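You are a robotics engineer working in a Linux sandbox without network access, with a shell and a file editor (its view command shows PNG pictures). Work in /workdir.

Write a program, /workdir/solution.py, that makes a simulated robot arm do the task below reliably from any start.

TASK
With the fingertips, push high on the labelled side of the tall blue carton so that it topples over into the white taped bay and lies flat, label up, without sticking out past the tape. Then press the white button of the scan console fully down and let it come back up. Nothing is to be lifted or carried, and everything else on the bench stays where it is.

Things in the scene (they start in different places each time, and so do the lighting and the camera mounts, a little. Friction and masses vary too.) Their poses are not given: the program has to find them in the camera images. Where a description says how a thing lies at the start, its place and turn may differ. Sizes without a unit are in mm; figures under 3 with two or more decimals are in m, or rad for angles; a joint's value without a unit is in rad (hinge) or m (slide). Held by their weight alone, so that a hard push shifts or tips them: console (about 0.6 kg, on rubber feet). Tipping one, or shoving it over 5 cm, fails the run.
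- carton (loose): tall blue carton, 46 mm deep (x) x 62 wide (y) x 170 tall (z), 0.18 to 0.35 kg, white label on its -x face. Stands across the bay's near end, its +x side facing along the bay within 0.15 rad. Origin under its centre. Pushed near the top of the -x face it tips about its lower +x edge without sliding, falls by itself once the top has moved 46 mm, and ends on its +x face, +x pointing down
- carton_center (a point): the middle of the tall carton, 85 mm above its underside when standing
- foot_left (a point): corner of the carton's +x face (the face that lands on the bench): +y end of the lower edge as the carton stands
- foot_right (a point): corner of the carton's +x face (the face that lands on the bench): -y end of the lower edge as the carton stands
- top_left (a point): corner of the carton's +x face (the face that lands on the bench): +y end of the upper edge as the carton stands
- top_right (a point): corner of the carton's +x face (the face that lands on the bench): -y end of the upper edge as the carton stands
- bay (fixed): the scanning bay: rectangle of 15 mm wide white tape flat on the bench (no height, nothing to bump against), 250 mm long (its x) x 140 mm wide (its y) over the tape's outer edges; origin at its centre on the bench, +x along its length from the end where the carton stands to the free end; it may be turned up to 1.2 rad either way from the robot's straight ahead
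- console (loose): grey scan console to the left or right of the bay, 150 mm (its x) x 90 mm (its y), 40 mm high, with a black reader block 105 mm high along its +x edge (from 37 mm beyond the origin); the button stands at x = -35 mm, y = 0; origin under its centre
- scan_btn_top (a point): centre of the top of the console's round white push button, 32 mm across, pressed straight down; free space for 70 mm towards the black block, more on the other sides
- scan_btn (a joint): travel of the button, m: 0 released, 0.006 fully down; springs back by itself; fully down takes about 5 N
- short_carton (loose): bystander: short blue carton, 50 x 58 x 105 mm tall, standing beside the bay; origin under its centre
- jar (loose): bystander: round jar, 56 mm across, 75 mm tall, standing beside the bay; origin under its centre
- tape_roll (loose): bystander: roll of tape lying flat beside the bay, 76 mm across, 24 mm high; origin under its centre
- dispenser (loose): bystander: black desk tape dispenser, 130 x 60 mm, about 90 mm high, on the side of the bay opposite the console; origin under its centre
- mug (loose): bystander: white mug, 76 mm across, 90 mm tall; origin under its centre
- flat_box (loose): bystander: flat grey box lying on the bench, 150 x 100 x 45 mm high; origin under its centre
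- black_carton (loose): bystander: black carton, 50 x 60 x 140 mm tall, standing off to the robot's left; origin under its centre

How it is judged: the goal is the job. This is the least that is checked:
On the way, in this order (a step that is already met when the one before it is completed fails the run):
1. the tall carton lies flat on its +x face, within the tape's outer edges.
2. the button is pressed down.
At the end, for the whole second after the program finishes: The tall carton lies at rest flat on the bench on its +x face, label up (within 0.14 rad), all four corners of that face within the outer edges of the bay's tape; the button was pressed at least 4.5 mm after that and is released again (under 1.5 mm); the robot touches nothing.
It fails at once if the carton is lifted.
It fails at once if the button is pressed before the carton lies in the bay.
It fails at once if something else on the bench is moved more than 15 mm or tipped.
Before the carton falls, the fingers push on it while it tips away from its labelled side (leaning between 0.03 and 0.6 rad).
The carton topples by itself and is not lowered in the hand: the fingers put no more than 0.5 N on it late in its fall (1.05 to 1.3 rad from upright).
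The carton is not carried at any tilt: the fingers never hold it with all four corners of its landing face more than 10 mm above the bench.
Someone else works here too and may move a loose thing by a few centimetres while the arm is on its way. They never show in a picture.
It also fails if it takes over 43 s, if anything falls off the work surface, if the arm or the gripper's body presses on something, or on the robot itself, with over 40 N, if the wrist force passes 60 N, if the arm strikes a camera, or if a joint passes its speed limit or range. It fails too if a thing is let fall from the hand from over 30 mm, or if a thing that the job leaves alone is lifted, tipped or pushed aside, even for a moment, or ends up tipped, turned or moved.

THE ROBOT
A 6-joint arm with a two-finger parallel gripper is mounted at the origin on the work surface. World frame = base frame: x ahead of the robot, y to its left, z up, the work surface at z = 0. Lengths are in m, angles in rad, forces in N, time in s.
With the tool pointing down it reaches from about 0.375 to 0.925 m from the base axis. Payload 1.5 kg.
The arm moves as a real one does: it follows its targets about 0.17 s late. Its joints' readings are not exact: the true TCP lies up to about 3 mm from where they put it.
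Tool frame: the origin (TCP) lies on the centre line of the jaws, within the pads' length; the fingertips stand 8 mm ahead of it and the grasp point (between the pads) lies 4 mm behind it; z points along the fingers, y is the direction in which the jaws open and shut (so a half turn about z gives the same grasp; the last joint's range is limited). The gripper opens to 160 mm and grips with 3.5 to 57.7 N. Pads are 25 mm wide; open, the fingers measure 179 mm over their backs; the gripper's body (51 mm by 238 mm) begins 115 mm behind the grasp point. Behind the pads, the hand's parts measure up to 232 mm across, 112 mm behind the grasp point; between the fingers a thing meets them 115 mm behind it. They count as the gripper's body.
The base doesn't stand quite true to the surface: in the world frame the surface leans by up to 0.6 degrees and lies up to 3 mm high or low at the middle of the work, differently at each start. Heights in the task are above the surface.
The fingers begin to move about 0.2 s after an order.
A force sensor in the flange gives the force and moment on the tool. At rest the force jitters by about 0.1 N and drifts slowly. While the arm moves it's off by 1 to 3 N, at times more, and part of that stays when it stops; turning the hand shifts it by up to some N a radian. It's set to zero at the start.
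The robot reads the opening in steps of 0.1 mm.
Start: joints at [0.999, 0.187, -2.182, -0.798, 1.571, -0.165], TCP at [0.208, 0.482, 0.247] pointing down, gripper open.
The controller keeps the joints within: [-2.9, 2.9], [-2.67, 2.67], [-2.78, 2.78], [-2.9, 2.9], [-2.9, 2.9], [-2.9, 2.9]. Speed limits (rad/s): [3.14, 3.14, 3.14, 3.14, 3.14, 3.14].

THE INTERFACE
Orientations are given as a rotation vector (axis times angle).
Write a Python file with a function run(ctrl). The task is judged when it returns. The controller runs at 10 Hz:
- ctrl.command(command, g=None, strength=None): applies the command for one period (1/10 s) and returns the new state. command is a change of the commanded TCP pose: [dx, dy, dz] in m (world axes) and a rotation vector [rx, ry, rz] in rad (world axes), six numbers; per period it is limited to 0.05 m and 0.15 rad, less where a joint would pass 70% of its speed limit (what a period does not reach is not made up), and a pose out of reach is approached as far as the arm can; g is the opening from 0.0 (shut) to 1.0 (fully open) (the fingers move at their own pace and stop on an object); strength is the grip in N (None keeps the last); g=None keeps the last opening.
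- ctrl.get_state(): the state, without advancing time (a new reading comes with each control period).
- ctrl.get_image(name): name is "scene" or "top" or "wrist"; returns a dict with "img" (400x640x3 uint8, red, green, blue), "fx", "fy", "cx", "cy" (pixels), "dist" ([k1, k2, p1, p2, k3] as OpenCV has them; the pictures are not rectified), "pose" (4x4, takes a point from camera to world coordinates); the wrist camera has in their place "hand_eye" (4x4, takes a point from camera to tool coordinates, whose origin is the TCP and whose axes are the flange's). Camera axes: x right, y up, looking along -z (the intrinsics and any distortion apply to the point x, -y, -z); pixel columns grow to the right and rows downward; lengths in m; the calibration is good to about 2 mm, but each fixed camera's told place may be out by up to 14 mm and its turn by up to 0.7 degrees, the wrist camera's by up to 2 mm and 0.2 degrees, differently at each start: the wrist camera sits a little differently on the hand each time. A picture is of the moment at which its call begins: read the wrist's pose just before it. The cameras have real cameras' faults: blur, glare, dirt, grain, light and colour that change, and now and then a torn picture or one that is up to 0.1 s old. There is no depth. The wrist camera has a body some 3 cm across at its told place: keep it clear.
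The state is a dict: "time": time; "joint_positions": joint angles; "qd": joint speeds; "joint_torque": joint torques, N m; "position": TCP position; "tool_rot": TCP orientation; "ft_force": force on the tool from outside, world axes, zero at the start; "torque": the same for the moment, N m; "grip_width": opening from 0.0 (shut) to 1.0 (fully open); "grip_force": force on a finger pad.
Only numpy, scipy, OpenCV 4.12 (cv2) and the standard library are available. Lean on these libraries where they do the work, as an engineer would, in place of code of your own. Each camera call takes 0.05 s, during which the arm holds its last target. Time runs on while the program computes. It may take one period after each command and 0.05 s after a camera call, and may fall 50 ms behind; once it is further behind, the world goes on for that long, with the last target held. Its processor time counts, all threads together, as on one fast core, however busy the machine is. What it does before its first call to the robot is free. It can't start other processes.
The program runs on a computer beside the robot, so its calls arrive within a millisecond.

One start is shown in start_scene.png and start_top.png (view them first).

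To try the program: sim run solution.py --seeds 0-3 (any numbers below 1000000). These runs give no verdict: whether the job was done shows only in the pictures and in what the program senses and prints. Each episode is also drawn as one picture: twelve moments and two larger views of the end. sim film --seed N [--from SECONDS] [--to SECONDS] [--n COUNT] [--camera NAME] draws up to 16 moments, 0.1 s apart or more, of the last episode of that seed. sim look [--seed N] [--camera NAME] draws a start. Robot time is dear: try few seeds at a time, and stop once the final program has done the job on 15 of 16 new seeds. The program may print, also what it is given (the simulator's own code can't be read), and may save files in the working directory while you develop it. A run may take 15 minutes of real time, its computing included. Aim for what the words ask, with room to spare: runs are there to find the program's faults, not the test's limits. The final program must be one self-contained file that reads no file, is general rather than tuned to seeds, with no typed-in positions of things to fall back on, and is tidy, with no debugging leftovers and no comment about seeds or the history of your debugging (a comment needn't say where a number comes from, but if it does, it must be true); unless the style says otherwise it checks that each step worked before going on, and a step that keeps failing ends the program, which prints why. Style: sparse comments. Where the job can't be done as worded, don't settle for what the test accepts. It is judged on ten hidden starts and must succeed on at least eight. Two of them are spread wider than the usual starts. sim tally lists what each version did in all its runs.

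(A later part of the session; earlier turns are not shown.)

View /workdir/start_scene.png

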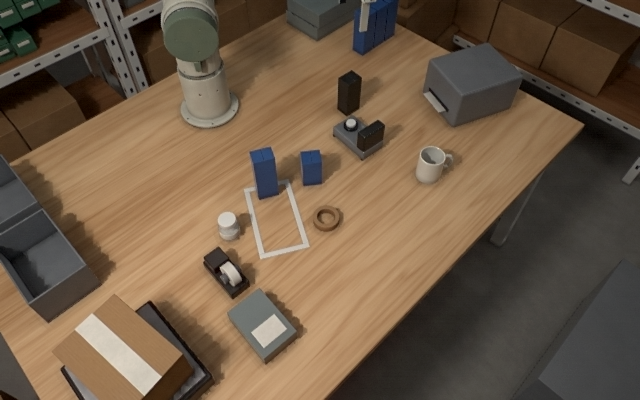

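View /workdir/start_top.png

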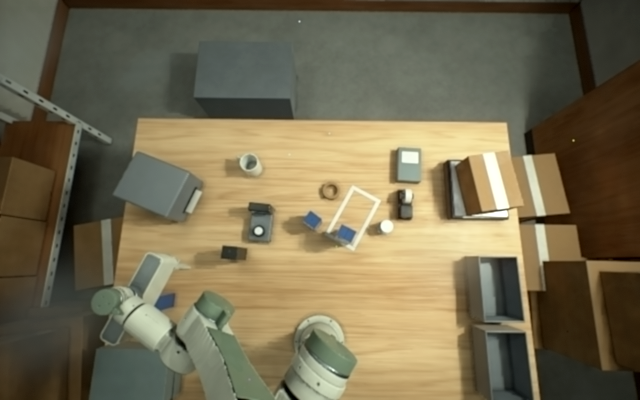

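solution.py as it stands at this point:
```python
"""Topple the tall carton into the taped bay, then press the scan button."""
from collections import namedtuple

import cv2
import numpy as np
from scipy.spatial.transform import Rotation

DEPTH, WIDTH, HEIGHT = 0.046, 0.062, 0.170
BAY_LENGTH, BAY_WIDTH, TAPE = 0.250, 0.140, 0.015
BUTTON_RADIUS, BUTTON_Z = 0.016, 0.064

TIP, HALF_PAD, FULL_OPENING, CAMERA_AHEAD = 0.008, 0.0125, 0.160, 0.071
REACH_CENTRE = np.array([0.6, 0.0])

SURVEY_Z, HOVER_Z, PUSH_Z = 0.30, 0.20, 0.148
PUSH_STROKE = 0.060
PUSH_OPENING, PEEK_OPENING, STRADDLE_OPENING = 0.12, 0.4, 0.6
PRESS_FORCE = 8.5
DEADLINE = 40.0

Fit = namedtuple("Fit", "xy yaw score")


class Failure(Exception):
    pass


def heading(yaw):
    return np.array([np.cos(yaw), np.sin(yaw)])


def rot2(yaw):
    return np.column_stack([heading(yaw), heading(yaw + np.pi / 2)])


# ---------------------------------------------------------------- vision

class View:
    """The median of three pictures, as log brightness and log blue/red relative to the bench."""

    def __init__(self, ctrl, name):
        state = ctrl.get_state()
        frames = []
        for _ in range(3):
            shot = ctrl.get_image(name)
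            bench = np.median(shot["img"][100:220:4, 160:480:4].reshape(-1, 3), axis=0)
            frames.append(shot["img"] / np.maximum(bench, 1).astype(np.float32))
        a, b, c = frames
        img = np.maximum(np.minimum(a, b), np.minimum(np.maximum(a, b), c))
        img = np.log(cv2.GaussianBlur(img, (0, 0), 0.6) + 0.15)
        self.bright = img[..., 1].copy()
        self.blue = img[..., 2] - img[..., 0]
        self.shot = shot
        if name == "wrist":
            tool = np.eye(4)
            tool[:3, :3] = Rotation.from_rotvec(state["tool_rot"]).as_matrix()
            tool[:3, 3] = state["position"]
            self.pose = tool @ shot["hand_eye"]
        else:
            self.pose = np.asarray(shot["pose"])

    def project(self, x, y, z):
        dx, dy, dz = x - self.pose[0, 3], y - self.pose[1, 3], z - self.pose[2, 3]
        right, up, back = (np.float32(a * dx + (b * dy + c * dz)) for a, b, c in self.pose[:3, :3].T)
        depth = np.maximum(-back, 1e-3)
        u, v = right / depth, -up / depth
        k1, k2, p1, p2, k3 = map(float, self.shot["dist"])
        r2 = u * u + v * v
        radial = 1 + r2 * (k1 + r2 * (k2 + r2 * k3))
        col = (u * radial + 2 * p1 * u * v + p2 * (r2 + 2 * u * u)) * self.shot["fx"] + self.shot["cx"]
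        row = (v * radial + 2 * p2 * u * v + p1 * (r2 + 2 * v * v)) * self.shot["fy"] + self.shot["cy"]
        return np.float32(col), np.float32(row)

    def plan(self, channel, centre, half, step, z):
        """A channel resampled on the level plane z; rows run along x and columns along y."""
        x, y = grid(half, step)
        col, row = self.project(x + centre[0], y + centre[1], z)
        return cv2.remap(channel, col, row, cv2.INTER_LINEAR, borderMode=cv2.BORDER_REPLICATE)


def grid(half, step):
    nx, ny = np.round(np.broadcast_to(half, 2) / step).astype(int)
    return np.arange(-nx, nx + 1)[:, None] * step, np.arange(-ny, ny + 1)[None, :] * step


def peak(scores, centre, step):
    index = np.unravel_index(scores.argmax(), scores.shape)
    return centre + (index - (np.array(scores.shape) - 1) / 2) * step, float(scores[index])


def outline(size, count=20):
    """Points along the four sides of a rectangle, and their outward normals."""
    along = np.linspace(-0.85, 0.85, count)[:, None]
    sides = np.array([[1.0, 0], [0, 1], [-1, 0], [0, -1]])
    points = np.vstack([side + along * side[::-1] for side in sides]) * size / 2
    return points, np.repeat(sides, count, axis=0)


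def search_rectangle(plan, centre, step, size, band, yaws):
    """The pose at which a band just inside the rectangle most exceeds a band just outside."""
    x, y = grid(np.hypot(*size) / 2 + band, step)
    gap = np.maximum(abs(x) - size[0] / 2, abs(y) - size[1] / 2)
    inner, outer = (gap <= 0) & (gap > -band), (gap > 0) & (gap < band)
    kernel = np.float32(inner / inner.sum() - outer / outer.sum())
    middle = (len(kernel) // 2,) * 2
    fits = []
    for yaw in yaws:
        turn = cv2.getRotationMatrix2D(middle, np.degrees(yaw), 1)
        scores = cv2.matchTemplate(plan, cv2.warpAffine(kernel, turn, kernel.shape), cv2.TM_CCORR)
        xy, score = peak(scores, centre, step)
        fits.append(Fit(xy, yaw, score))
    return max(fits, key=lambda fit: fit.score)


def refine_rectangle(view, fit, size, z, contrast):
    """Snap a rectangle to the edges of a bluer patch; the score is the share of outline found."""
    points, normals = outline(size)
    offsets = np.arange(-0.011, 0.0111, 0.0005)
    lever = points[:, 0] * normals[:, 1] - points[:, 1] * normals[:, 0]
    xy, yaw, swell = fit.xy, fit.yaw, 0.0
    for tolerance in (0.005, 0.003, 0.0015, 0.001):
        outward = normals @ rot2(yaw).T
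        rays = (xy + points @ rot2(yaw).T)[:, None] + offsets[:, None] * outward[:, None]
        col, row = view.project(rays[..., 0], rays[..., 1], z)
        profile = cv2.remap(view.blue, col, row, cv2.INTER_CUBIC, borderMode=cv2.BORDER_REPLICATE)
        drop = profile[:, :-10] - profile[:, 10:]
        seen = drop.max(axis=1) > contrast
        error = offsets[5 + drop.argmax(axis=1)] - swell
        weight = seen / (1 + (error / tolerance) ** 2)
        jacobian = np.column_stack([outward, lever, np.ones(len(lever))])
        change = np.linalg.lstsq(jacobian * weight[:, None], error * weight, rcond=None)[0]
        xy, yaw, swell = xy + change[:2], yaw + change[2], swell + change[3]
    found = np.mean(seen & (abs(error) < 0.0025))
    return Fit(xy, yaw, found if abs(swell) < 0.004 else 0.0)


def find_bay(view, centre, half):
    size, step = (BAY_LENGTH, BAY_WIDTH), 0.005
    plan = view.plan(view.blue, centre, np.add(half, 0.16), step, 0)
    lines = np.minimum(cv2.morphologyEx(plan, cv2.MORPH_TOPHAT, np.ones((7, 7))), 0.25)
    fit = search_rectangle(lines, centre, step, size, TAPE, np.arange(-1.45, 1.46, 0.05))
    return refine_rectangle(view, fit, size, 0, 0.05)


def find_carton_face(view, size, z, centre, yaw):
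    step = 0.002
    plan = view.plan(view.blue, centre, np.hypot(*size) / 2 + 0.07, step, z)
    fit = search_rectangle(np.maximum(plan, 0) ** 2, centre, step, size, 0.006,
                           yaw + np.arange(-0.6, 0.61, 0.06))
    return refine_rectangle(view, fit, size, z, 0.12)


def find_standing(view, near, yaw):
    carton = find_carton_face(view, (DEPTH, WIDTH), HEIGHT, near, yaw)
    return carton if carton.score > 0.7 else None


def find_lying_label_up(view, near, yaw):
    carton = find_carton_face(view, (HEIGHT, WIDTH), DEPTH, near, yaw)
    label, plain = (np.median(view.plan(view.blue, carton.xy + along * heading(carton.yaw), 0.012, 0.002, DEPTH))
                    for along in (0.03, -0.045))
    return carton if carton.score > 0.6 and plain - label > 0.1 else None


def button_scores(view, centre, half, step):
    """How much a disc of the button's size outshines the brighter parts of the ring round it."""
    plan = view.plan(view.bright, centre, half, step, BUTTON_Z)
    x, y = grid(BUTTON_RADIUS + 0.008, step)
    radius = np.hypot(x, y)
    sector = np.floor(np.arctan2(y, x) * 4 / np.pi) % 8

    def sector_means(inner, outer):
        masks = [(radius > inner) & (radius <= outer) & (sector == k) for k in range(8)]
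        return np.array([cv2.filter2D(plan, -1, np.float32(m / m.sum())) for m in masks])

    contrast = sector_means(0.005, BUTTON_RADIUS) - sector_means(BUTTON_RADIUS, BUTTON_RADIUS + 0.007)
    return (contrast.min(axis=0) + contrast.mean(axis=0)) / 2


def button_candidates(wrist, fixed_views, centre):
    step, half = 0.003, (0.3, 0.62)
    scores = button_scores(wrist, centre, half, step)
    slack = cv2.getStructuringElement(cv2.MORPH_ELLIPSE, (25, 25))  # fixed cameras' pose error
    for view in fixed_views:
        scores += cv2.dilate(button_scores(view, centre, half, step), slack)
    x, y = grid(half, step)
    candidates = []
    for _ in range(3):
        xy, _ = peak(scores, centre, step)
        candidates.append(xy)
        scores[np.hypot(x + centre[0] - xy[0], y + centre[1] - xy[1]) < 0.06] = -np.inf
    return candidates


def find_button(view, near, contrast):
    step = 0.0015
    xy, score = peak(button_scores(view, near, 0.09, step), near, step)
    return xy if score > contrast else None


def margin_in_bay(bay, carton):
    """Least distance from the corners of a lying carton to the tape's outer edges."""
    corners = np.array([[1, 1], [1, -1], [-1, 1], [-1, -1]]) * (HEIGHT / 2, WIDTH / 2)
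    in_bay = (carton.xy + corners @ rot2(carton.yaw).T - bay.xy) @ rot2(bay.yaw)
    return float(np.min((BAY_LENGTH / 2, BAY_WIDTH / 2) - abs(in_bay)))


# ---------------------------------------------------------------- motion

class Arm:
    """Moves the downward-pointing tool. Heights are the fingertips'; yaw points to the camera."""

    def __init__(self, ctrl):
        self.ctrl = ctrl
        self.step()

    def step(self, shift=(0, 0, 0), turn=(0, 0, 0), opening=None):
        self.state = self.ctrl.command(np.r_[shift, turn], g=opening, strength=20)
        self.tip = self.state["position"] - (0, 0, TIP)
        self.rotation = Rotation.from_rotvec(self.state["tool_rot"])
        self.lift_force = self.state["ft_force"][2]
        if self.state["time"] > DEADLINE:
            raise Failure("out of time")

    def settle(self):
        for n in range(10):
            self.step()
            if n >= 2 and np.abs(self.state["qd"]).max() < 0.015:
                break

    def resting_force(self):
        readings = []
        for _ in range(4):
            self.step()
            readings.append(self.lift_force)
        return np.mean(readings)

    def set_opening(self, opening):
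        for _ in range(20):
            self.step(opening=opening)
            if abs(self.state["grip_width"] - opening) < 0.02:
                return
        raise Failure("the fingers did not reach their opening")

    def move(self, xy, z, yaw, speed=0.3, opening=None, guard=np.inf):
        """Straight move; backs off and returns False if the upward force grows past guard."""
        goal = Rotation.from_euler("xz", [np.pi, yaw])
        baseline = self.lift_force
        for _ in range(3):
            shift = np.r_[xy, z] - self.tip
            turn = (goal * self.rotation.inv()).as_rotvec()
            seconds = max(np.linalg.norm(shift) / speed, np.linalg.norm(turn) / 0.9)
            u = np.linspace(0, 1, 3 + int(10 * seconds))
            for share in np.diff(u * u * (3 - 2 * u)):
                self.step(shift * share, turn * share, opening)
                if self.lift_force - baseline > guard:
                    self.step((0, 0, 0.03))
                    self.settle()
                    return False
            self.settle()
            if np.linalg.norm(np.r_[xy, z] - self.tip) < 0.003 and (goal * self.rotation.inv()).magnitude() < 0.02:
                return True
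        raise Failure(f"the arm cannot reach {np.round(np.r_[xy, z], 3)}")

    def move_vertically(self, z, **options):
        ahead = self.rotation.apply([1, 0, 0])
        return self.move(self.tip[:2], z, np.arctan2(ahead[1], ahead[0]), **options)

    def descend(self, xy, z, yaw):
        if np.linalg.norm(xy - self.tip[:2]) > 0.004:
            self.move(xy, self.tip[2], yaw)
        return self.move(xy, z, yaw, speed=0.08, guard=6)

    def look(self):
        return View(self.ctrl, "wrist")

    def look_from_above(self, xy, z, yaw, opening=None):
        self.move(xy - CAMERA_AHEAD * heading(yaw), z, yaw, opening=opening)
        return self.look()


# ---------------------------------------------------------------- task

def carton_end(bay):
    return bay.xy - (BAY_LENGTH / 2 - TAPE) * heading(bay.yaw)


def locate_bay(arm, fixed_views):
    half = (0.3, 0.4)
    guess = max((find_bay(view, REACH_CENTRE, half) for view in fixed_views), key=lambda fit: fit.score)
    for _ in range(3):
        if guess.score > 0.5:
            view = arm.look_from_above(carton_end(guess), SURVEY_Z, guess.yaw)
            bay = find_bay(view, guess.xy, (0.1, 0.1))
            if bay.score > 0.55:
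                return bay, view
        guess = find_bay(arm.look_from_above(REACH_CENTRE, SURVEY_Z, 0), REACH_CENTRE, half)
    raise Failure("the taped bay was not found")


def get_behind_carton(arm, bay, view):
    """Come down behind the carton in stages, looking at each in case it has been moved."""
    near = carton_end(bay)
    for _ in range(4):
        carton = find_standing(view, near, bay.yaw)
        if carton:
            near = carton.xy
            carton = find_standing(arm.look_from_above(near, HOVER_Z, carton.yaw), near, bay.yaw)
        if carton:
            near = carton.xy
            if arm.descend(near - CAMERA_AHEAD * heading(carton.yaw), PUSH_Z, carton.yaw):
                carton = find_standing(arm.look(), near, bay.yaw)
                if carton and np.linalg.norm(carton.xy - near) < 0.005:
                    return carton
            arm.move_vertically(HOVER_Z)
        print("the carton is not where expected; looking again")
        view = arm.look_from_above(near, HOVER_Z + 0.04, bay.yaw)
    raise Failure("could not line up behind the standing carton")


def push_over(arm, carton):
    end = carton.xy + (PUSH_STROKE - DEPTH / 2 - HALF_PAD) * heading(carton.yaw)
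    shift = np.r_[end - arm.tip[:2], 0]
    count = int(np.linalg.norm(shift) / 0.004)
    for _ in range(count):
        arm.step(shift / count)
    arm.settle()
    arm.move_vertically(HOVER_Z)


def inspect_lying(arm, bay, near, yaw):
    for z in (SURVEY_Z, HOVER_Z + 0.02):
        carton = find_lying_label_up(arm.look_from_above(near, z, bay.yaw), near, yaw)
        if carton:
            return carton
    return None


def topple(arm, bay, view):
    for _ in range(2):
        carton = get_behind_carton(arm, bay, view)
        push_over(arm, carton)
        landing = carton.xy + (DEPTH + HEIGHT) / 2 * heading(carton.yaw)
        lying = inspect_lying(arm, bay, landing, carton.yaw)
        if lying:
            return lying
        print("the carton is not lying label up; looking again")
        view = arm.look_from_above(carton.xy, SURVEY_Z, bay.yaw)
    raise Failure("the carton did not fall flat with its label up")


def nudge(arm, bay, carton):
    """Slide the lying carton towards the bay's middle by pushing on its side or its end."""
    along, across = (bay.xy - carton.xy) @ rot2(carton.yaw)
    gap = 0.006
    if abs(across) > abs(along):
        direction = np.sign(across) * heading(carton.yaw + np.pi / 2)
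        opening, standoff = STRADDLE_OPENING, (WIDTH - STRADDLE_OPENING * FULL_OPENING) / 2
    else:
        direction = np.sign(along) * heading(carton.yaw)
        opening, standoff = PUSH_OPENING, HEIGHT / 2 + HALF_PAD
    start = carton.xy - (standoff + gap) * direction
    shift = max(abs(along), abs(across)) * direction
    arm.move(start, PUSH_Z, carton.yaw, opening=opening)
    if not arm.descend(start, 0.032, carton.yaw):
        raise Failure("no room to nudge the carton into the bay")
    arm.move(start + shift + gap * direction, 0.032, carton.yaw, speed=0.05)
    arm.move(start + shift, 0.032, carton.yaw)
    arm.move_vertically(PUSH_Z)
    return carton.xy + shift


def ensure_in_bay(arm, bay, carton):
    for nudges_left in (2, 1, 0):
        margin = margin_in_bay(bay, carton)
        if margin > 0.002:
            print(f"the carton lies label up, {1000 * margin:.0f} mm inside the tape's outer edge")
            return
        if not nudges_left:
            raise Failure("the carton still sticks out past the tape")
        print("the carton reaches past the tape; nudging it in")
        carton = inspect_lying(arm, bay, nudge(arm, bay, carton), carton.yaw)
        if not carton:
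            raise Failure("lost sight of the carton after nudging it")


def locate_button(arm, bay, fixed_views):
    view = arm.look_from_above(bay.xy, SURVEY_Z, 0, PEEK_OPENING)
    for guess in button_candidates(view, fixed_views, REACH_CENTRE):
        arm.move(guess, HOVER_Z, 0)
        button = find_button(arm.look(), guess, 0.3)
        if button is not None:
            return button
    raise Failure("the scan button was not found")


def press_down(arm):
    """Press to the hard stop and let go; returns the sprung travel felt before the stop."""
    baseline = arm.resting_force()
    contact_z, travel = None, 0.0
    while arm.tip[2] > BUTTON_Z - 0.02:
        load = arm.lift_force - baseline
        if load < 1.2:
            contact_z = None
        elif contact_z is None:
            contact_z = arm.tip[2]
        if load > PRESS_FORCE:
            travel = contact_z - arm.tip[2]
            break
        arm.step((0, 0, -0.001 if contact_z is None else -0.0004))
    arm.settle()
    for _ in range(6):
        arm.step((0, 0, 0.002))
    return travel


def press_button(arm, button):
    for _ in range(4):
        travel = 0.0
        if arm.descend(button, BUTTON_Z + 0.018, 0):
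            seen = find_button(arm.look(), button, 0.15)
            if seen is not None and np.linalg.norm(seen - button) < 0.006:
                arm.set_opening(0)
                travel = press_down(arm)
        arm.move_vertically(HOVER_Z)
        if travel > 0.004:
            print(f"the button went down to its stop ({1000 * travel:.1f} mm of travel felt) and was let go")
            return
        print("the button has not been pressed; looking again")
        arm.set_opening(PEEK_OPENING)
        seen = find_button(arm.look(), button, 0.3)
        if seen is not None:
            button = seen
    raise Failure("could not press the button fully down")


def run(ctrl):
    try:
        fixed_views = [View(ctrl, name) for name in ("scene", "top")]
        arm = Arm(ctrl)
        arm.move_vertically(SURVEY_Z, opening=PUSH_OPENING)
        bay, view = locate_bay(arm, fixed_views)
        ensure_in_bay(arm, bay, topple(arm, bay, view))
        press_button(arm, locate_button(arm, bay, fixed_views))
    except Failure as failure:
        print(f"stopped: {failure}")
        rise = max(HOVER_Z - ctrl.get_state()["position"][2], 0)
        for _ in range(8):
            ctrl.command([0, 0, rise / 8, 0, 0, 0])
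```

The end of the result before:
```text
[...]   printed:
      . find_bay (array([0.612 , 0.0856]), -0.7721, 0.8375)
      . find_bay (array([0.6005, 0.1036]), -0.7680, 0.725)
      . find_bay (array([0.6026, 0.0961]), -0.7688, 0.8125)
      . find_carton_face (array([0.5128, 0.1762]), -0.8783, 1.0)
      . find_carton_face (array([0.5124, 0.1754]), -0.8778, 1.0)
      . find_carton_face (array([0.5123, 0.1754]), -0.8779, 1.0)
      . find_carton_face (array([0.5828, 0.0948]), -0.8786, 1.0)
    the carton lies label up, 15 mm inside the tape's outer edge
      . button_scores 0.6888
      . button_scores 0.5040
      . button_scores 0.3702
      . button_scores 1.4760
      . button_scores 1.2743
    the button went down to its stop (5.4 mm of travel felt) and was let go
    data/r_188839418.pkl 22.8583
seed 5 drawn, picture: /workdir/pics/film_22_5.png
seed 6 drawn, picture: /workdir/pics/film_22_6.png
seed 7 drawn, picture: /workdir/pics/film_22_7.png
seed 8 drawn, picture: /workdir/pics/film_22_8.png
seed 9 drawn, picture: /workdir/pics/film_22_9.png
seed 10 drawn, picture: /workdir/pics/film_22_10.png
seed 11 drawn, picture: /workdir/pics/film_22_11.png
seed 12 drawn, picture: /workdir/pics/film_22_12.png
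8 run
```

```bash
cd /workdir; python3 - <<'E'
import pickle,glob,numpy as np
np.set_printoptions(precision=3,suppress=True,linewidth=200)
A=[]
for f in sorted(glob.glob('data/r_*')):
    S=pickle.load(open(f,'rb'))['s']
    q=np.array([s['joint_positions'] for s in S]);p=np.array([s['position'] for s in S]);F=np.array([s['ft_force'][2] for s in S])
    i=q[:,2].argmin(); print(abs(q).max(0),'r',np.hypot(*p[i,:2]).round(3),'z',p[i,2].round(3))
    j=np.where(F>8)[0][-1]; print('    up',((p[j:j+9,2]-p[j,2])*1000).round(1),(F[j:j+9]-F[j-32:j-28].mean()).round(1))
E
cat > inject.py <<'E'

_ensure, _press, _behind = ensure_in_bay, press_button, find_standing
def ensure_in_bay(arm, bay, carton):
    off = (0.0, 0.04) if bay.yaw < 0 else (0.05, 0.0)
    return _ensure(arm, Fit(bay.xy + rot2(bay.yaw) @ off, bay.yaw, 1), carton)
def press_button(arm, button):
    return _press(arm, button + (0.015, 0.025))
_calls = [0]
def find_standing(view, near, yaw):
    c = _behind(view, near, yaw); _calls[0] += 1
    return Fit(c.xy + rot2(yaw) @ (-0.01, 0.03), c.yaw, 1) if _calls[0] == 2 else c
E
cat solution.py inject.py wrap.py > dev_inject.py; sim run dev_inject.py --seeds 2-3 | sed -E 's/([0-9]\.[0-9]{4})[0-9]+/\1/g'
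```

```text
[0.999 0.803 2.672 1.34  1.571 0.938] r 0.392 z 0.155
    up [  0.    0.8   7.1  18.2  35.6  54.1  73.   90.2 103.8] [17.2  3.   0.6 -1.7  0.6 -0.1  0.1 -0.7  0.3]
[0.999 0.703 2.451 1.362 1.574 1.217] r 0.469 z 0.155
    up [ 0.   0.9  7.  17.6 33.6 51.3 69.3 85.6 98.5] [17.3  2.8 -0.2 -1.3 -0.8 -0.6 -0.5 -0.1 -0. ]
[0.999 0.668 2.581 1.586 1.574 1.46 ] r 0.414 z 0.178
    up [ 0.   0.9  6.9 17.3 32.8 50.1 67.7 83.6 96.2] [19.8  3.  -0.5 -0.6 -0.9 -0.6 -0.  -0.1  0.6]
[0.999 0.774 2.34  1.173 1.573 1.351] r 0.507 z 0.155
    up [  0.    0.7   7.   17.7  34.6  52.5  70.8  87.4 100.5] [17.8  3.2  0.7 -0.7  0.2 -0.3 -0.1  0.3 -0.1]
[0.999 0.756 2.321 1.195 1.572 0.33 ] r 0.419 z 0.313
    up [ 0.   0.2  1.6  3.6  5.8  7.   9.4 15.  31. ] [12.   4.9  4.2  2.5  1.1 -0.8 -0.4 -1.3 -1.9]
[0.999 0.712 2.333 1.306 1.573 0.626] r 0.509 z 0.155
    up [ 0.   0.2  1.4  3.3  5.5  6.9  9.1 14.8 31. ] [15.4  6.9  4.4  3.   1.6 -0.7 -0.7 -2.3 -2.2]
[0.999 0.715 2.499 1.34  1.572 1.176] r 0.452 z 0.155
    up [ 0.   0.2  1.5  3.4  5.6  7.3  9.6 15.3 31.6] [15.8  6.2  3.9  2.6  0.9 -0.7 -0.8 -2.5 -2.7]
[0.999 0.748 2.47  1.277 1.573 0.755] r 0.462 z 0.155
    up [ 0.   0.2  1.4  3.4  5.5  6.9  9.1 15.2 31.8] [13.9  6.2  4.1  2.6  1.  -1.1 -0.8 -2.9 -3.3]
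[0.999 0.825 2.361 1.065 1.571 1.241] r 0.399 z 0.31
    up [ 0.   0.1  1.1  3.   5.2  7.1  9.1 14.9 31. ] [13.9  7.7  3.6  2.4  1.6 -0.7 -0.7 -2.1 -3.3]
[0.999 0.718 2.393 1.319 1.573 0.953] r 0.489 z 0.155
    up [ 0.   0.2  1.5  3.4  5.6  7.3  9.5 15.3 31.5] [15.6  6.6  3.9  2.2  1.1 -0.8 -0.8 -2.3 -1.5]
[0.999 0.787 2.206 1.157 1.573 1.35 ] r 0.473 z 0.31
    up [ 0.   1.   2.8  5.   6.8  8.7 14.7 31.1 59. ] [ 8.9  4.2  3.   1.6 -0.2 -1.3 -2.2 -1.8 -1.5]
[0.999 0.706 2.301 1.341 1.573 1.172] r 0.52 z 0.155
    up [ 0.   0.2  1.5  3.4  5.5  6.9  9.2 14.9 31.1] [15.7  6.8  3.9  2.8  1.7 -0.4 -1.4 -1.8 -2.9]
seed 2: ran (42.44 s, 0.09 s of it while the program computed)
  peaks (forces smoothed over 0.04 s; joint_speed as a share of its limit): {'wrist_N': 18.74, 'joint_speed': 0.44}
  printed:
      . find_bay (array([0.5328, 0.0007]), -0.9781, 0.8)
      . find_bay (array([ 0.5543, -0.0137]), -0.9916, 0.55)
      . find_bay (array([ 0.5373, -0.0126]), -0.9796, 0.8875)
      . find_carton_face (array([0.4793, 0.0769]), -1.0897, 1.0)
      . find_carton_face (array([0.4803, 0.0773]), -1.0980, 1.0)
      . find_carton_face (array([0.4798, 0.0777]), -1.1054, 1.0)
    the carton is not where expected; looking again
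      . find_carton_face (array([0.4794, 0.0771]), -1.0937, 0.8625)
      . find_carton_face (array([0.4804, 0.0775]), -1.1032, 0.8875)
      . find_carton_face (array([0.4805, 0.0776]), -1.0954, 0.975)
      . find_carton_face (array([ 0.5303, -0.0228]), -1.0997, 1.0)
    the carton reaches past the tape; nudging it in
      . find_carton_face (array([0.5734, 0.0004]), -1.1079, 0.9125)
    the carton lies label up, 26 mm inside the tape's outer edge
      . button_scores 0.6079
      . button_scores 0.3674
      . button_scores 0.4599
      . button_scores 0.7801
      . button_scores 0.5881
    the button has not been pressed; looking again
      . button_scores 0.9451
      . button_scores 0.9023
    stopped: out of time
    data/r_214004581.pkl 41.1417
seed 3: ran (42.53 s, 0.17 s of it while the program computed)
  peaks (forces smoothed over 0.04 s; joint_speed as a share of its limit): {'wrist_N': 17.63, 'joint_speed': 0.41}
  printed:
      . find_bay (array([ 0.5646, -0.1161]), 0.2073, 0.825)
      . find_bay (array([ 0.5634, -0.1204]), 0.1983, 0.6875)
      . find_bay (array([ 0.5625, -0.1096]), 0.1990, 0.8125)
      . find_carton_face (array([ 0.4357, -0.1367]), 0.0868, 1.0)
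      . find_carton_face (array([ 0.4357, -0.1369]), 0.0977, 1.0)
      . find_carton_face (array([ 0.4355, -0.1365]), 0.0975, 1.0)
    the carton is not where expected; looking again
      . find_carton_face (array([ 0.4351, -0.1366]), 0.0927, 1.0)
      . find_carton_face (array([ 0.4359, -0.1368]), 0.0964, 1.0)
      . find_carton_face (array([ 0.4358, -0.1365]), 0.1142, 1.0)
      . find_carton_face (array([ 0.5465, -0.126 ]), 0.1070, 0.975)
    the carton reaches past the tape; nudging it in
      . find_carton_face (array([ 0.6119, -0.1182]), 0.1127, 0.9625)
    the carton lies label up, 14 mm inside the tape's outer edge
      . button_scores 0.9733
      . button_scores 0.6589
      . button_scores 0.4911
      . button_scores 1.3204
      . button_scores 0.8826
    the button has not been pressed; looking again
      . button_scores 1.3886
      . button_scores 1.2307
    stopped: out of time
    data/r_214003974.pkl 41.15
seed 2 drawn, picture: /workdir/pics/film_24_2.png
seed 3 drawn, picture: /workdir/pics/film_24_3.png
2 run
```

View /workdir/pics/film_24_2.png

```bash
cd /workdir; python3 - <<'E'
import pickle,numpy as np
np.set_printoptions(precision=3,suppress=True,linewidth=200)
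S=pickle.load(open('data/r_188839404.pkl','rb'))['s']
for a,b in zip(S[:-3:3],S[3::3]): print('%.1f'%b['time'],b['position'],'%.0f'%(1000*np.linalg.norm(b['position']-a['position'])),end=' | ')
E
```

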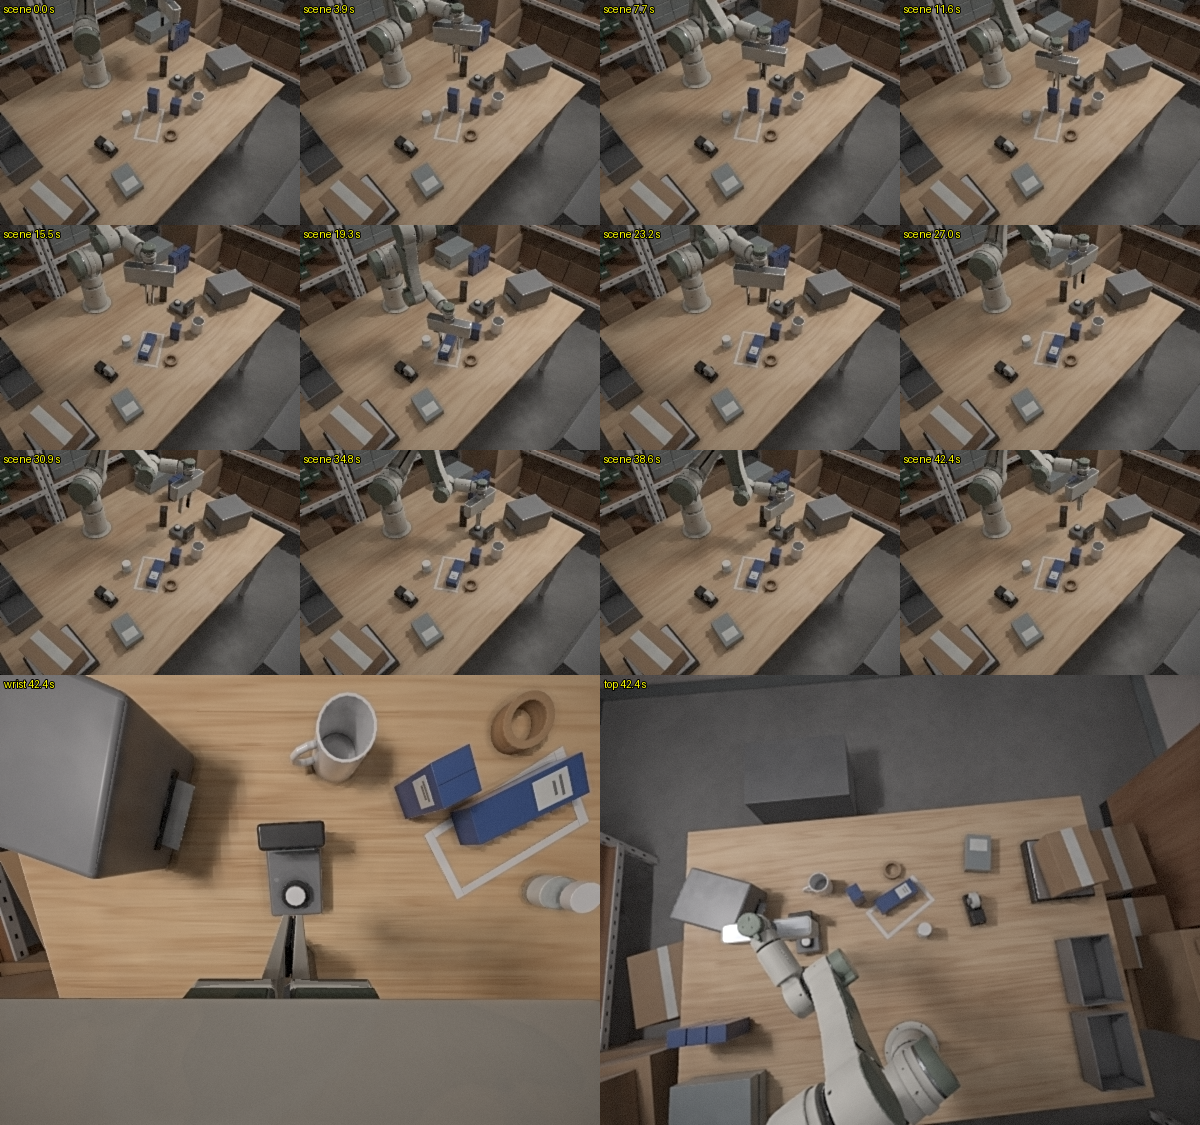

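```text
0.7 [0.207 0.48  0.265] 20 | 1.0 [0.208 0.483 0.309] 43 | 1.3 [0.207 0.482 0.308] 1 | 1.6 [0.211 0.479 0.31 ] 5 | 1.9 [0.231 0.455 0.309] 31 | 2.2 [0.267 0.413 0.31 ] 55 | 2.5 [0.314 0.36  0.31 ] 71 | 2.8 [0.366 0.3   0.31 ] 79 | 3.1 [0.417 0.239 0.31 ] 79 | 3.4 [0.463 0.184 0.31 ] 72 | 3.7 [0.5   0.142 0.309] 56 | 4.0 [0.521 0.117 0.309] 32 | 4.3 [0.525 0.113 0.309] 6 | 4.8 [0.533 0.12  0.288] 23 | 5.0 [0.541 0.141 0.215] 77 | 5.3 [0.545 0.145 0.209] 8 | 5.8 [0.545 0.146 0.207] 2 | 6.1 [0.544 0.146 0.186] 21 | 6.4 [0.544 0.147 0.16 ] 26 | 6.7 [0.544 0.147 0.156] 5 | 7.2 [0.545 0.142 0.155] 5 | 7.5 [0.55  0.13  0.155] 13 | 7.8 [0.554 0.118 0.155] 12 | 8.1 [0.558 0.107 0.155] 12 | 8.3 [0.562 0.095 0.155] 13 | 8.7 [0.566 0.083 0.155] 12 | 8.9 [0.57  0.071 0.155] 12 | 9.2 [0.574 0.059 0.155] 12 | 9.6 [0.574 0.057 0.155] 2 | 9.8 [0.577 0.057 0.199] 44 | 10.2 [0.574 0.057 0.206] 8 | 10.4 [0.573 0.054 0.229] 23 | 10.8 [0.576 0.044 0.303] 75 | 11.1 [0.573 0.043 0.308] 6 | 11.5 [0.574 0.042 0.31 ] 2 | 11.8 [0.57 0.03 0.31] 12 | 12.1 [0.561 0.008 0.31 ] 24 | 12.4 [ 0.552 -0.016  0.31 ] 26 | 12.7 [ 0.545 -0.033  0.31 ] 18 | 13.0 [ 0.544 -0.036  0.31 ] 4 | 13.6 [ 0.544 -0.04   0.309] 3 | 13.9 [ 0.54  -0.091  0.294] 54 | 14.2 [ 0.532 -0.188  0.264] 102 | 14.5 [ 0.523 -0.295  0.232] 111 | 14.8 [ 0.516 -0.369  0.21 ] 77 | 15.1 [ 0.516 -0.383  0.208] 14 | 15.5 [ 0.516 -0.387  0.208] 5 | 15.8 [ 0.516 -0.388  0.208] 1 | 16.1 [ 0.516 -0.389  0.2  ] 8 | 16.4 [ 0.516 -0.388  0.176] 25 | 16.7 [ 0.516 -0.388  0.144] 32 | 17.0 [ 0.516 -0.388  0.114] 30 | 17.3 [ 0.516 -0.387  0.094] 20 | 17.6 [ 0.516 -0.387  0.091] 3 | 18.1 [ 0.516 -0.387  0.09 ] 1 | 18.4 [ 0.516 -0.387  0.09 ] 0 | 18.7 [ 0.516 -0.387  0.09 ] 0 | 19.0 [ 0.516 -0.387  0.09 ] 0 | 19.3 [ 0.516 -0.387  0.086] 3 | 19.6 [ 0.516 -0.387  0.084] 3 | 19.9 [ 0.516 -0.387  0.081] 3 | 20.2 [ 0.516 -0.387  0.078] 3 | 20.5 [ 0.516 -0.387  0.075] 3 | 20.8 [ 0.516 -0.387  0.072] 3 | 21.1 [ 0.516 -0.387  0.069] 3 | 21.4 [ 0.516 -0.387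  0.067] 2 | 21.7 [ 0.516 -0.387  0.066] 1 | 22.0 [ 0.516 -0.387  0.065] 1 | 22.3 [ 0.516 -0.387  0.064] 1 | 22.6 [ 0.516 -0.387  0.064] 0 | 22.9 [ 0.516 -0.387  0.065] 1 | 23.2 [ 0.516 -0.387  0.071] 6 | 23.5 [ 0.513 -0.385  0.095] 24 | 23.8 [ 0.517 -0.388  0.186] 91 | 24.1 [ 0.515 -0.386  0.21 ] 24 |
```

```bash
cd /workdir; python3 - <<'E'
s=open('solution.py').read()
def rep(a,b):
    global s
    assert s.count(a)==1,a
    s=s.replace(a,b)
rep("REACH_CENTRE = np.array([0.6, 0.0])","REACH_CENTRE, INNER_REACH = np.array([0.6, 0.0]), 0.385")
rep('''class Arm:''','''def viewpoint(xy, yaw):
    """The tool position that puts the wrist camera over xy, or as nearly as the inner reach allows."""
    for setback in np.linspace(CAMERA_AHEAD, DEPTH / 2 + HALF_PAD + 0.01, 10):
        place = xy - setback * heading(yaw)
        if np.linalg.norm(place) >= INNER_REACH:
            break
    return place


class Arm:''')
rep("self.move(xy - CAMERA_AHEAD * heading(yaw), z","self.move(viewpoint(xy, yaw), z")
rep("arm.descend(near - CAMERA_AHEAD * heading(carton.yaw),","arm.descend(viewpoint(near, carton.yaw),")
rep("speed=0.3,","speed=0.36,"); rep("/ 0.9)","/ 1.0)"); rep("speed=0.08","speed=0.1")
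rep('''    label, plain = (np.median(view.plan(view.blue, carton.xy + along * heading(carton.yaw), 0.012, 0.002, DEPTH))
                    for along in (0.03, -0.045))
''','''    spots = (carton.xy + along * heading(carton.yaw) for along in (0.03, -0.045))
    label, plain = (np.median(view.plan(view.blue, spot, 0.012, 0.002, DEPTH)) for spot in spots)
''')
rep("np.linalg.norm(turn) / 1.0)","np.linalg.norm(turn) / TURN_RATE)")
rep("PRESS_FORCE = 8.5\n","PRESS_FORCE = 8.5\nTURN_RATE = 1.0\n")
open('solution.py','w').write(s)
E
sim run solution.py --seeds 100-107
```

```text
seed 100: ran (24.07 s, 0.12 s of it while the program computed)
  peaks (forces smoothed over 0.04 s; joint_speed as a share of its limit): {'wrist_N': 17.97, 'joint_speed': 0.47}
  printed:
    the carton lies label up, 15 mm inside the tape's outer edge
    the button went down to its stop (5.6 mm of travel felt) and was let go
seed 101: ran (23.17 s, 0.12 s of it while the program computed)
  peaks (forces smoothed over 0.04 s; joint_speed as a share of its limit): {'wrist_N': 19.51, 'joint_speed': 0.47}
  printed:
    the carton lies label up, 30 mm inside the tape's outer edge
    the button went down to its stop (5.0 mm of travel felt) and was let go
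seed 102: ran (23.76 s, 0.11 s of it while the program computed)
  peaks (forces smoothed over 0.04 s; joint_speed as a share of its limit): {'wrist_N': 17.45, 'joint_speed': 0.47}
  printed:
    the carton lies label up, 37 mm inside the tape's outer edge
    the button went down to its stop (5.0 mm of travel felt) and was let go
seed 103: ran (23.76 s, 0.11 s of it while the program computed)
  peaks (forces smoothed over 0.04 s; joint_speed as a share of its limit): {'wrist_N': 15.8, 'joint_speed': 0.42}
  printed:
    the carton lies label up, 30 mm inside the tape's outer edge
    the button went down to its stop (5.7 mm of travel felt) and was let go
seed 104: ran (24.36 s, 0.11 s of it while the program computed)
  peaks (forces smoothed over 0.04 s; joint_speed as a share of its limit): {'wrist_N': 17.21, 'joint_speed': 0.46}
  printed:
    the carton lies label up, 31 mm inside the tape's outer edge
    the button went down to its stop (5.4 mm of travel felt) and was let go
seed 105: ran (21.56 s, 0.11 s of it while the program computed)
  peaks (forces smoothed over 0.04 s; joint_speed as a share of its limit): {'wrist_N': 20.91, 'joint_speed': 0.47}
  printed:
    the carton lies label up, 32 mm inside the tape's outer edge
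    the button went down to its stop (5.8 mm of travel felt) and was let go
seed 106: ran (21.56 s, 0.11 s of it while the program computed)
  peaks (forces smoothed over 0.04 s; joint_speed as a share of its limit): {'wrist_N': 16.95, 'joint_speed': 0.36}
  printed:
    the carton lies label up, 15 mm inside the tape's outer edge
    the button went down to its stop (5.4 mm of travel felt) and was let go
seed 107: ran (23.55 s, 0.1 s of it while the program computed)
  peaks (forces smoothed over 0.04 s; joint_speed as a share of its limit): {'wrist_N': 18.63, 'joint_speed': 0.46}
  printed:
    the carton lies label up, 20 mm inside the tape's outer edge
    the button went down to its stop (5.4 mm of travel felt) and was let go
seed 100 drawn, picture: /workdir/pics/film_32_100.png
seed 101 drawn, picture: /workdir/pics/film_32_101.png
seed 102 drawn, picture: /workdir/pics/film_32_102.png
seed 103 drawn, picture: /workdir/pics/film_32_103.png
seed 104 drawn, picture: /workdir/pics/film_32_104.png
seed 105 drawn, picture: /workdir/pics/film_32_105.png
seed 106 drawn, picture: /workdir/pics/film_32_106.png
seed 107 drawn, picture: /workdir/pics/film_32_107.png
8 run
```

```bash
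cd /workdir; sim run solution.py --seeds 108-115 | grep -v drawn; python3 - <<'E'
import cv2,numpy as np,glob
for k,rng in enumerate((range(100,108),range(108,116))):
    T=[]
    for s in rng:
        a=cv2.imread(sorted(glob.glob('pics/film_*_%d.png'%s))[-1])
        first,last=a[20:200,50:270],a[470:650,950:1170]
        t=np.hstack([cv2.resize(x,(330,270),interpolation=cv2.INTER_CUBIC) for x in (first,last)]+[a[760:1030,740:1070]])
        cv2.putText(t,str(s),(4,20),0,.7,(0,255,255),2);T.append(t)
    cv2.imwrite('end%d.png'%k,np.vstack([np.hstack(T[i:i+2]) for i in range(0,8,2)]))
E
```

View /workdir/end0.png

View /workdir/end1.png

```text
seed 108: ran (22.45 s, 0.1 s of it while the program computed)
  peaks (forces smoothed over 0.04 s; joint_speed as a share of its limit): {'wrist_N': 19.98, 'joint_speed': 0.4}
  printed:
    the carton lies label up, 18 mm inside the tape's outer edge
    the button went down to its stop (6.0 mm of travel felt) and was let go
seed 109: ran (22.84 s, 0.09 s of it while the program computed)
  peaks (forces smoothed over 0.04 s; joint_speed as a share of its limit): {'wrist_N': 16.17, 'joint_speed': 0.39}
  printed:
    the carton lies label up, 35 mm inside the tape's outer edge
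    the button went down to its stop (5.7 mm of travel felt) and was let go
seed 110: ran (22.56 s, 0.11 s of it while the program computed)
  peaks (forces smoothed over 0.04 s; joint_speed as a share of its limit): {'wrist_N': 17.43, 'joint_speed': 0.47}
  printed:
    the carton lies label up, 21 mm inside the tape's outer edge
    the button went down to its stop (5.4 mm of travel felt) and was let go
seed 111: ran (22.75 s, 0.1 s of it while the program computed)
  peaks (forces smoothed over 0.04 s; joint_speed as a share of its limit): {'wrist_N': 19.95, 'joint_speed': 0.5}
  printed:
    the carton lies label up, 20 mm inside the tape's outer edge
    the button went down to its stop (5.3 mm of travel felt) and was let go
seed 112: ran (24.54 s, 0.09 s of it while the program computed)
  peaks (forces smoothed over 0.04 s; joint_speed as a share of its limit): {'wrist_N': 20.25, 'joint_speed': 0.47}
  printed:
    the carton lies label up, 20 mm inside the tape's outer edge
    the button went down to its stop (5.4 mm of travel felt) and was let go
seed 113: ran (21.85 s, 0.1 s of it while the program computed)
  peaks (forces smoothed over 0.04 s; joint_speed as a share of its limit): {'wrist_N': 14.78, 'joint_speed': 0.44}
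  printed:
    the carton lies label up, 30 mm inside the tape's outer edge
    the button went down to its stop (5.2 mm of travel felt) and was let go
seed 114: ran (23.45 s, 0.1 s of it while the program computed)
  peaks (forces smoothed over 0.04 s; joint_speed as a share of its limit): {'wrist_N': 16.26, 'joint_speed': 0.44}
  printed:
    the carton lies label up, 36 mm inside the tape's outer edge
    the button went down to its stop (5.9 mm of travel felt) and was let go
seed 115: ran (23.85 s, 0.1 s of it while the program computed)
  peaks (forces smoothed over 0.04 s; joint_speed as a share of its limit): {'wrist_N': 20.96, 'joint_speed': 0.45}
  printed:
    the carton lies label up, 15 mm inside the tape's outer edge
    the button went down to its stop (5.8 mm of travel felt) and was let go
8 run
```

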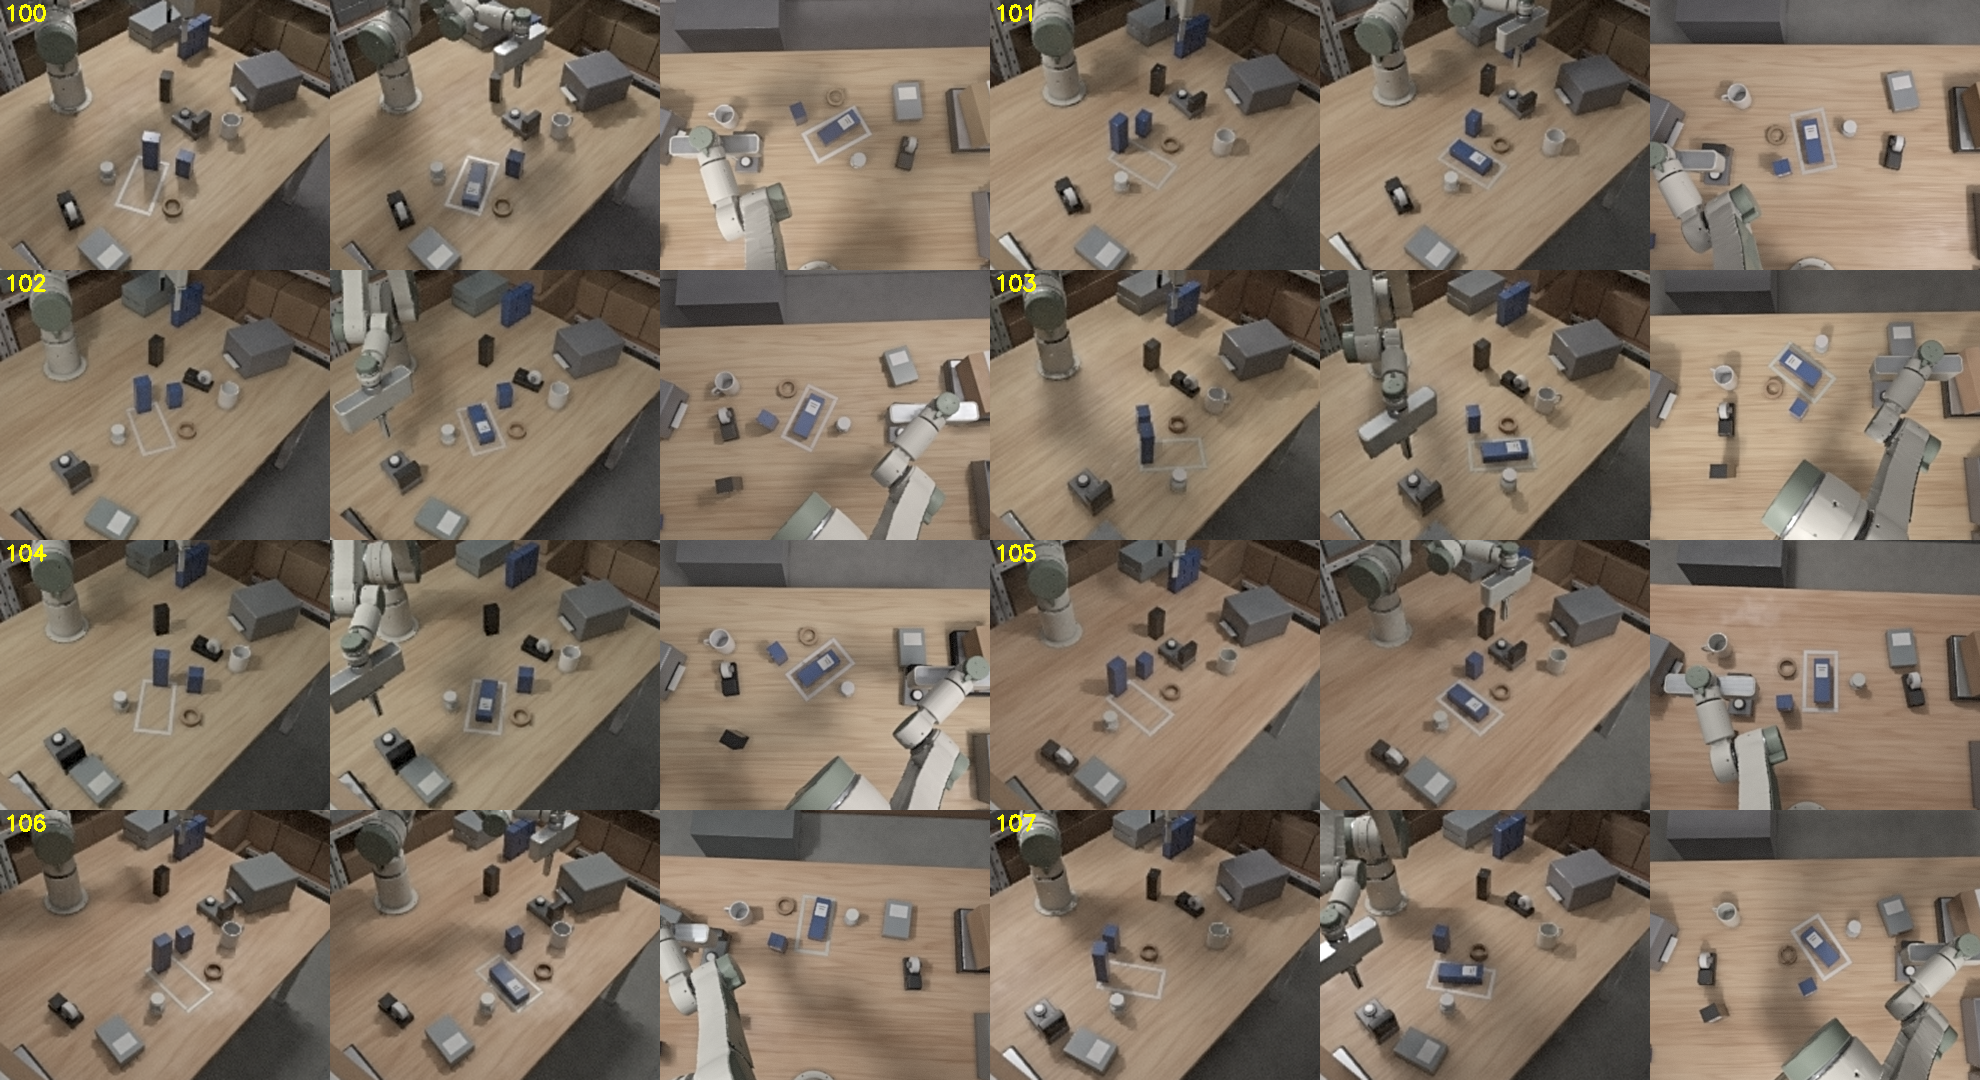

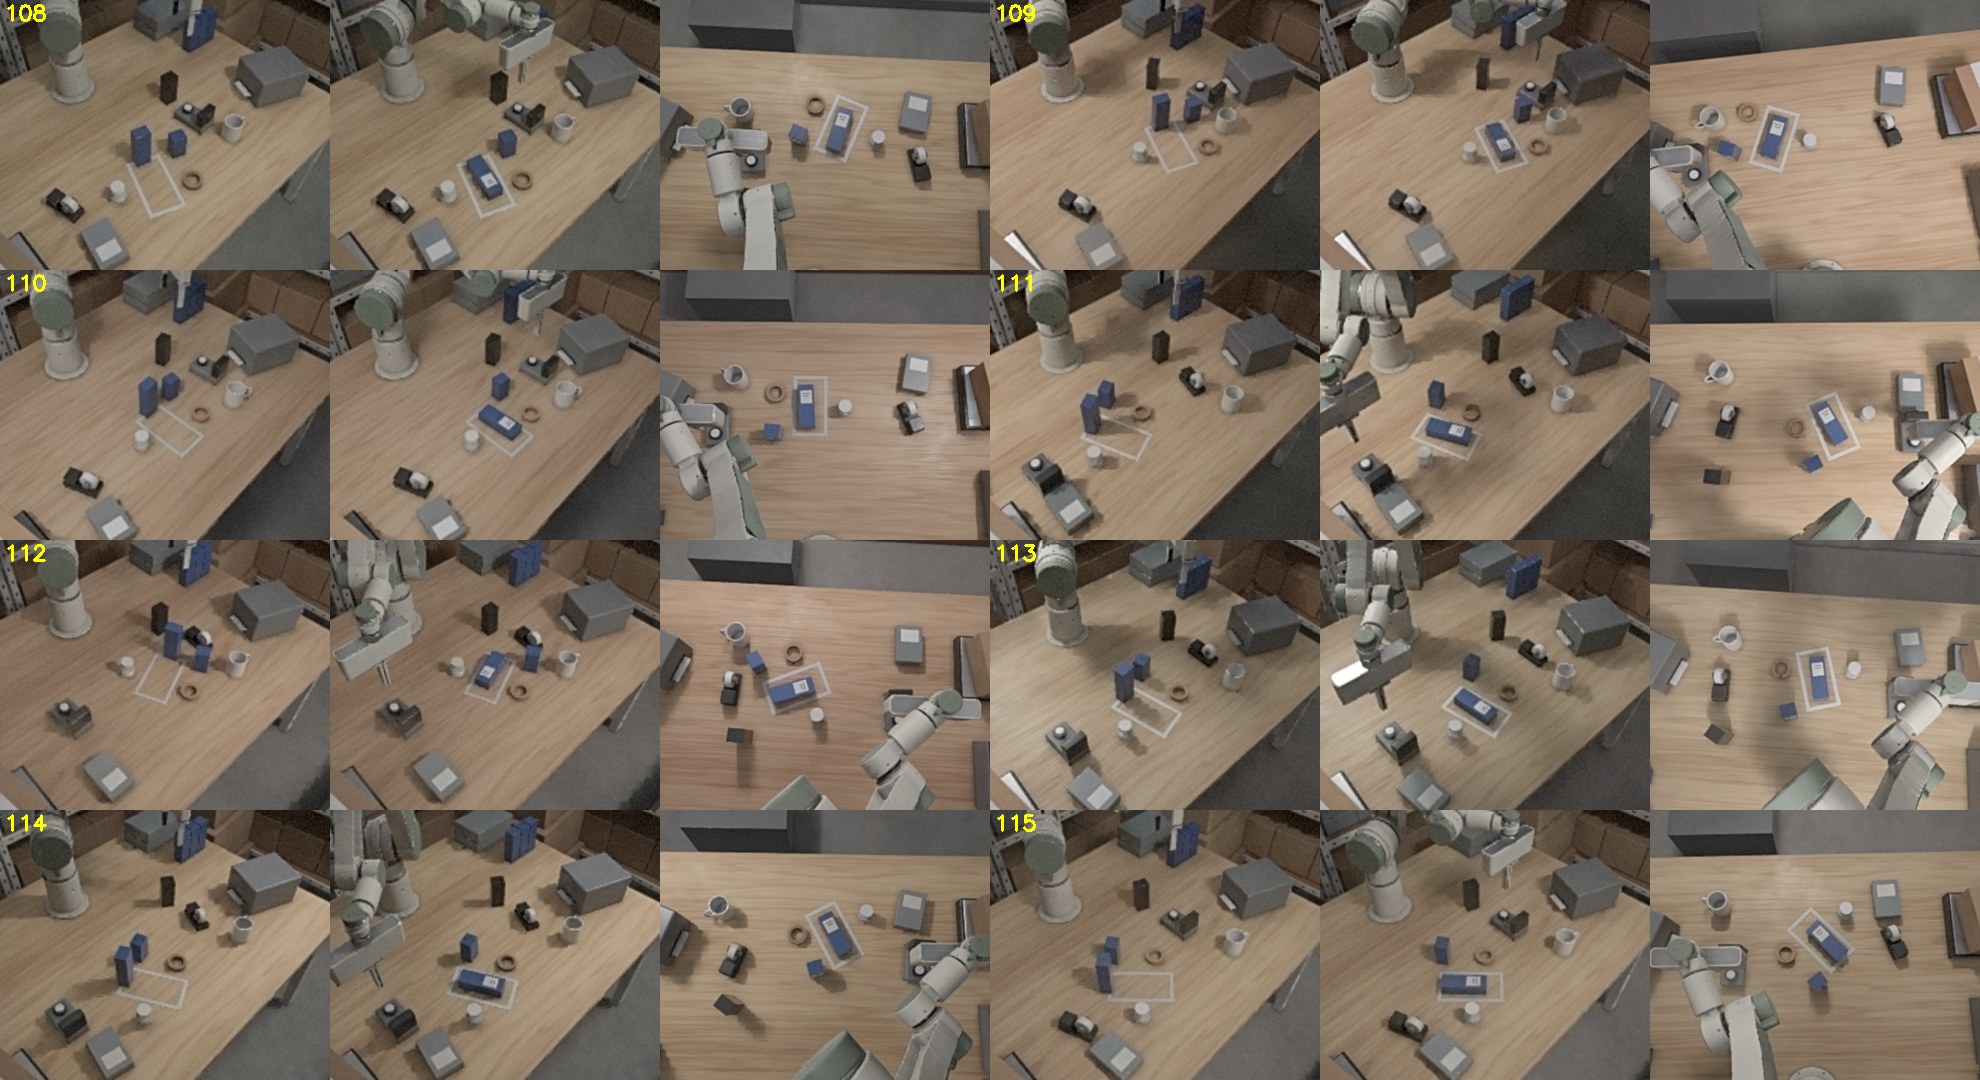

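```bash
cd /workdir; grep -nE 'DBG|seed|open\(|pickle|#|^import|^from' solution.py; wc -l solution.py; sim tally; rm -f vis.py mot.py t1.py t2.py m.png m2.png m_s.png m_t.png
```

```text
2:from collections import namedtuple
4:import cv2
5:import numpy as np
6:from scipy.spatial.transform import Rotation
37:# ---------------------------------------------------------------- vision
184:    slack = cv2.getStructuringElement(cv2.MORPH_ELLIPSE, (25, 25))  # fixed cameras' pose error
209:# ---------------------------------------------------------------- motion
292:# ---------------------------------------------------------------- task
459 solution.py
version 1, probe.py: 1 runs, on seeds 0; peak wrist force 0 N, highest fall 0 mm, largest shift of a thing to be left alone 0 mm
version 2, probe.py: 9 runs, on seeds 1-9; peak wrist force 2 N, highest fall 0 mm, largest shift of a thing to be left alone 0 mm
version 3, dev.py: 4 runs, on seeds 1-4; peak wrist force 23 N, highest fall 0 mm, largest shift of a thing to be left alone 0 mm
version 4, dev.py: 8 runs, on seeds 5-12; peak wrist force 20 N, highest fall 0 mm, largest shift of a thing to be left alone 0 mm
version 5, dev_inject.py: 2 runs, on seeds 2-3; peak wrist force 19 N, highest fall 0 mm, largest shift of a thing to be left alone 0 mm
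version 6, solution.py as it stands: 16 runs, on seeds 100-115; peak wrist force 21 N, highest fall 0 mm, largest shift of a thing to be left alone 0 mm
```

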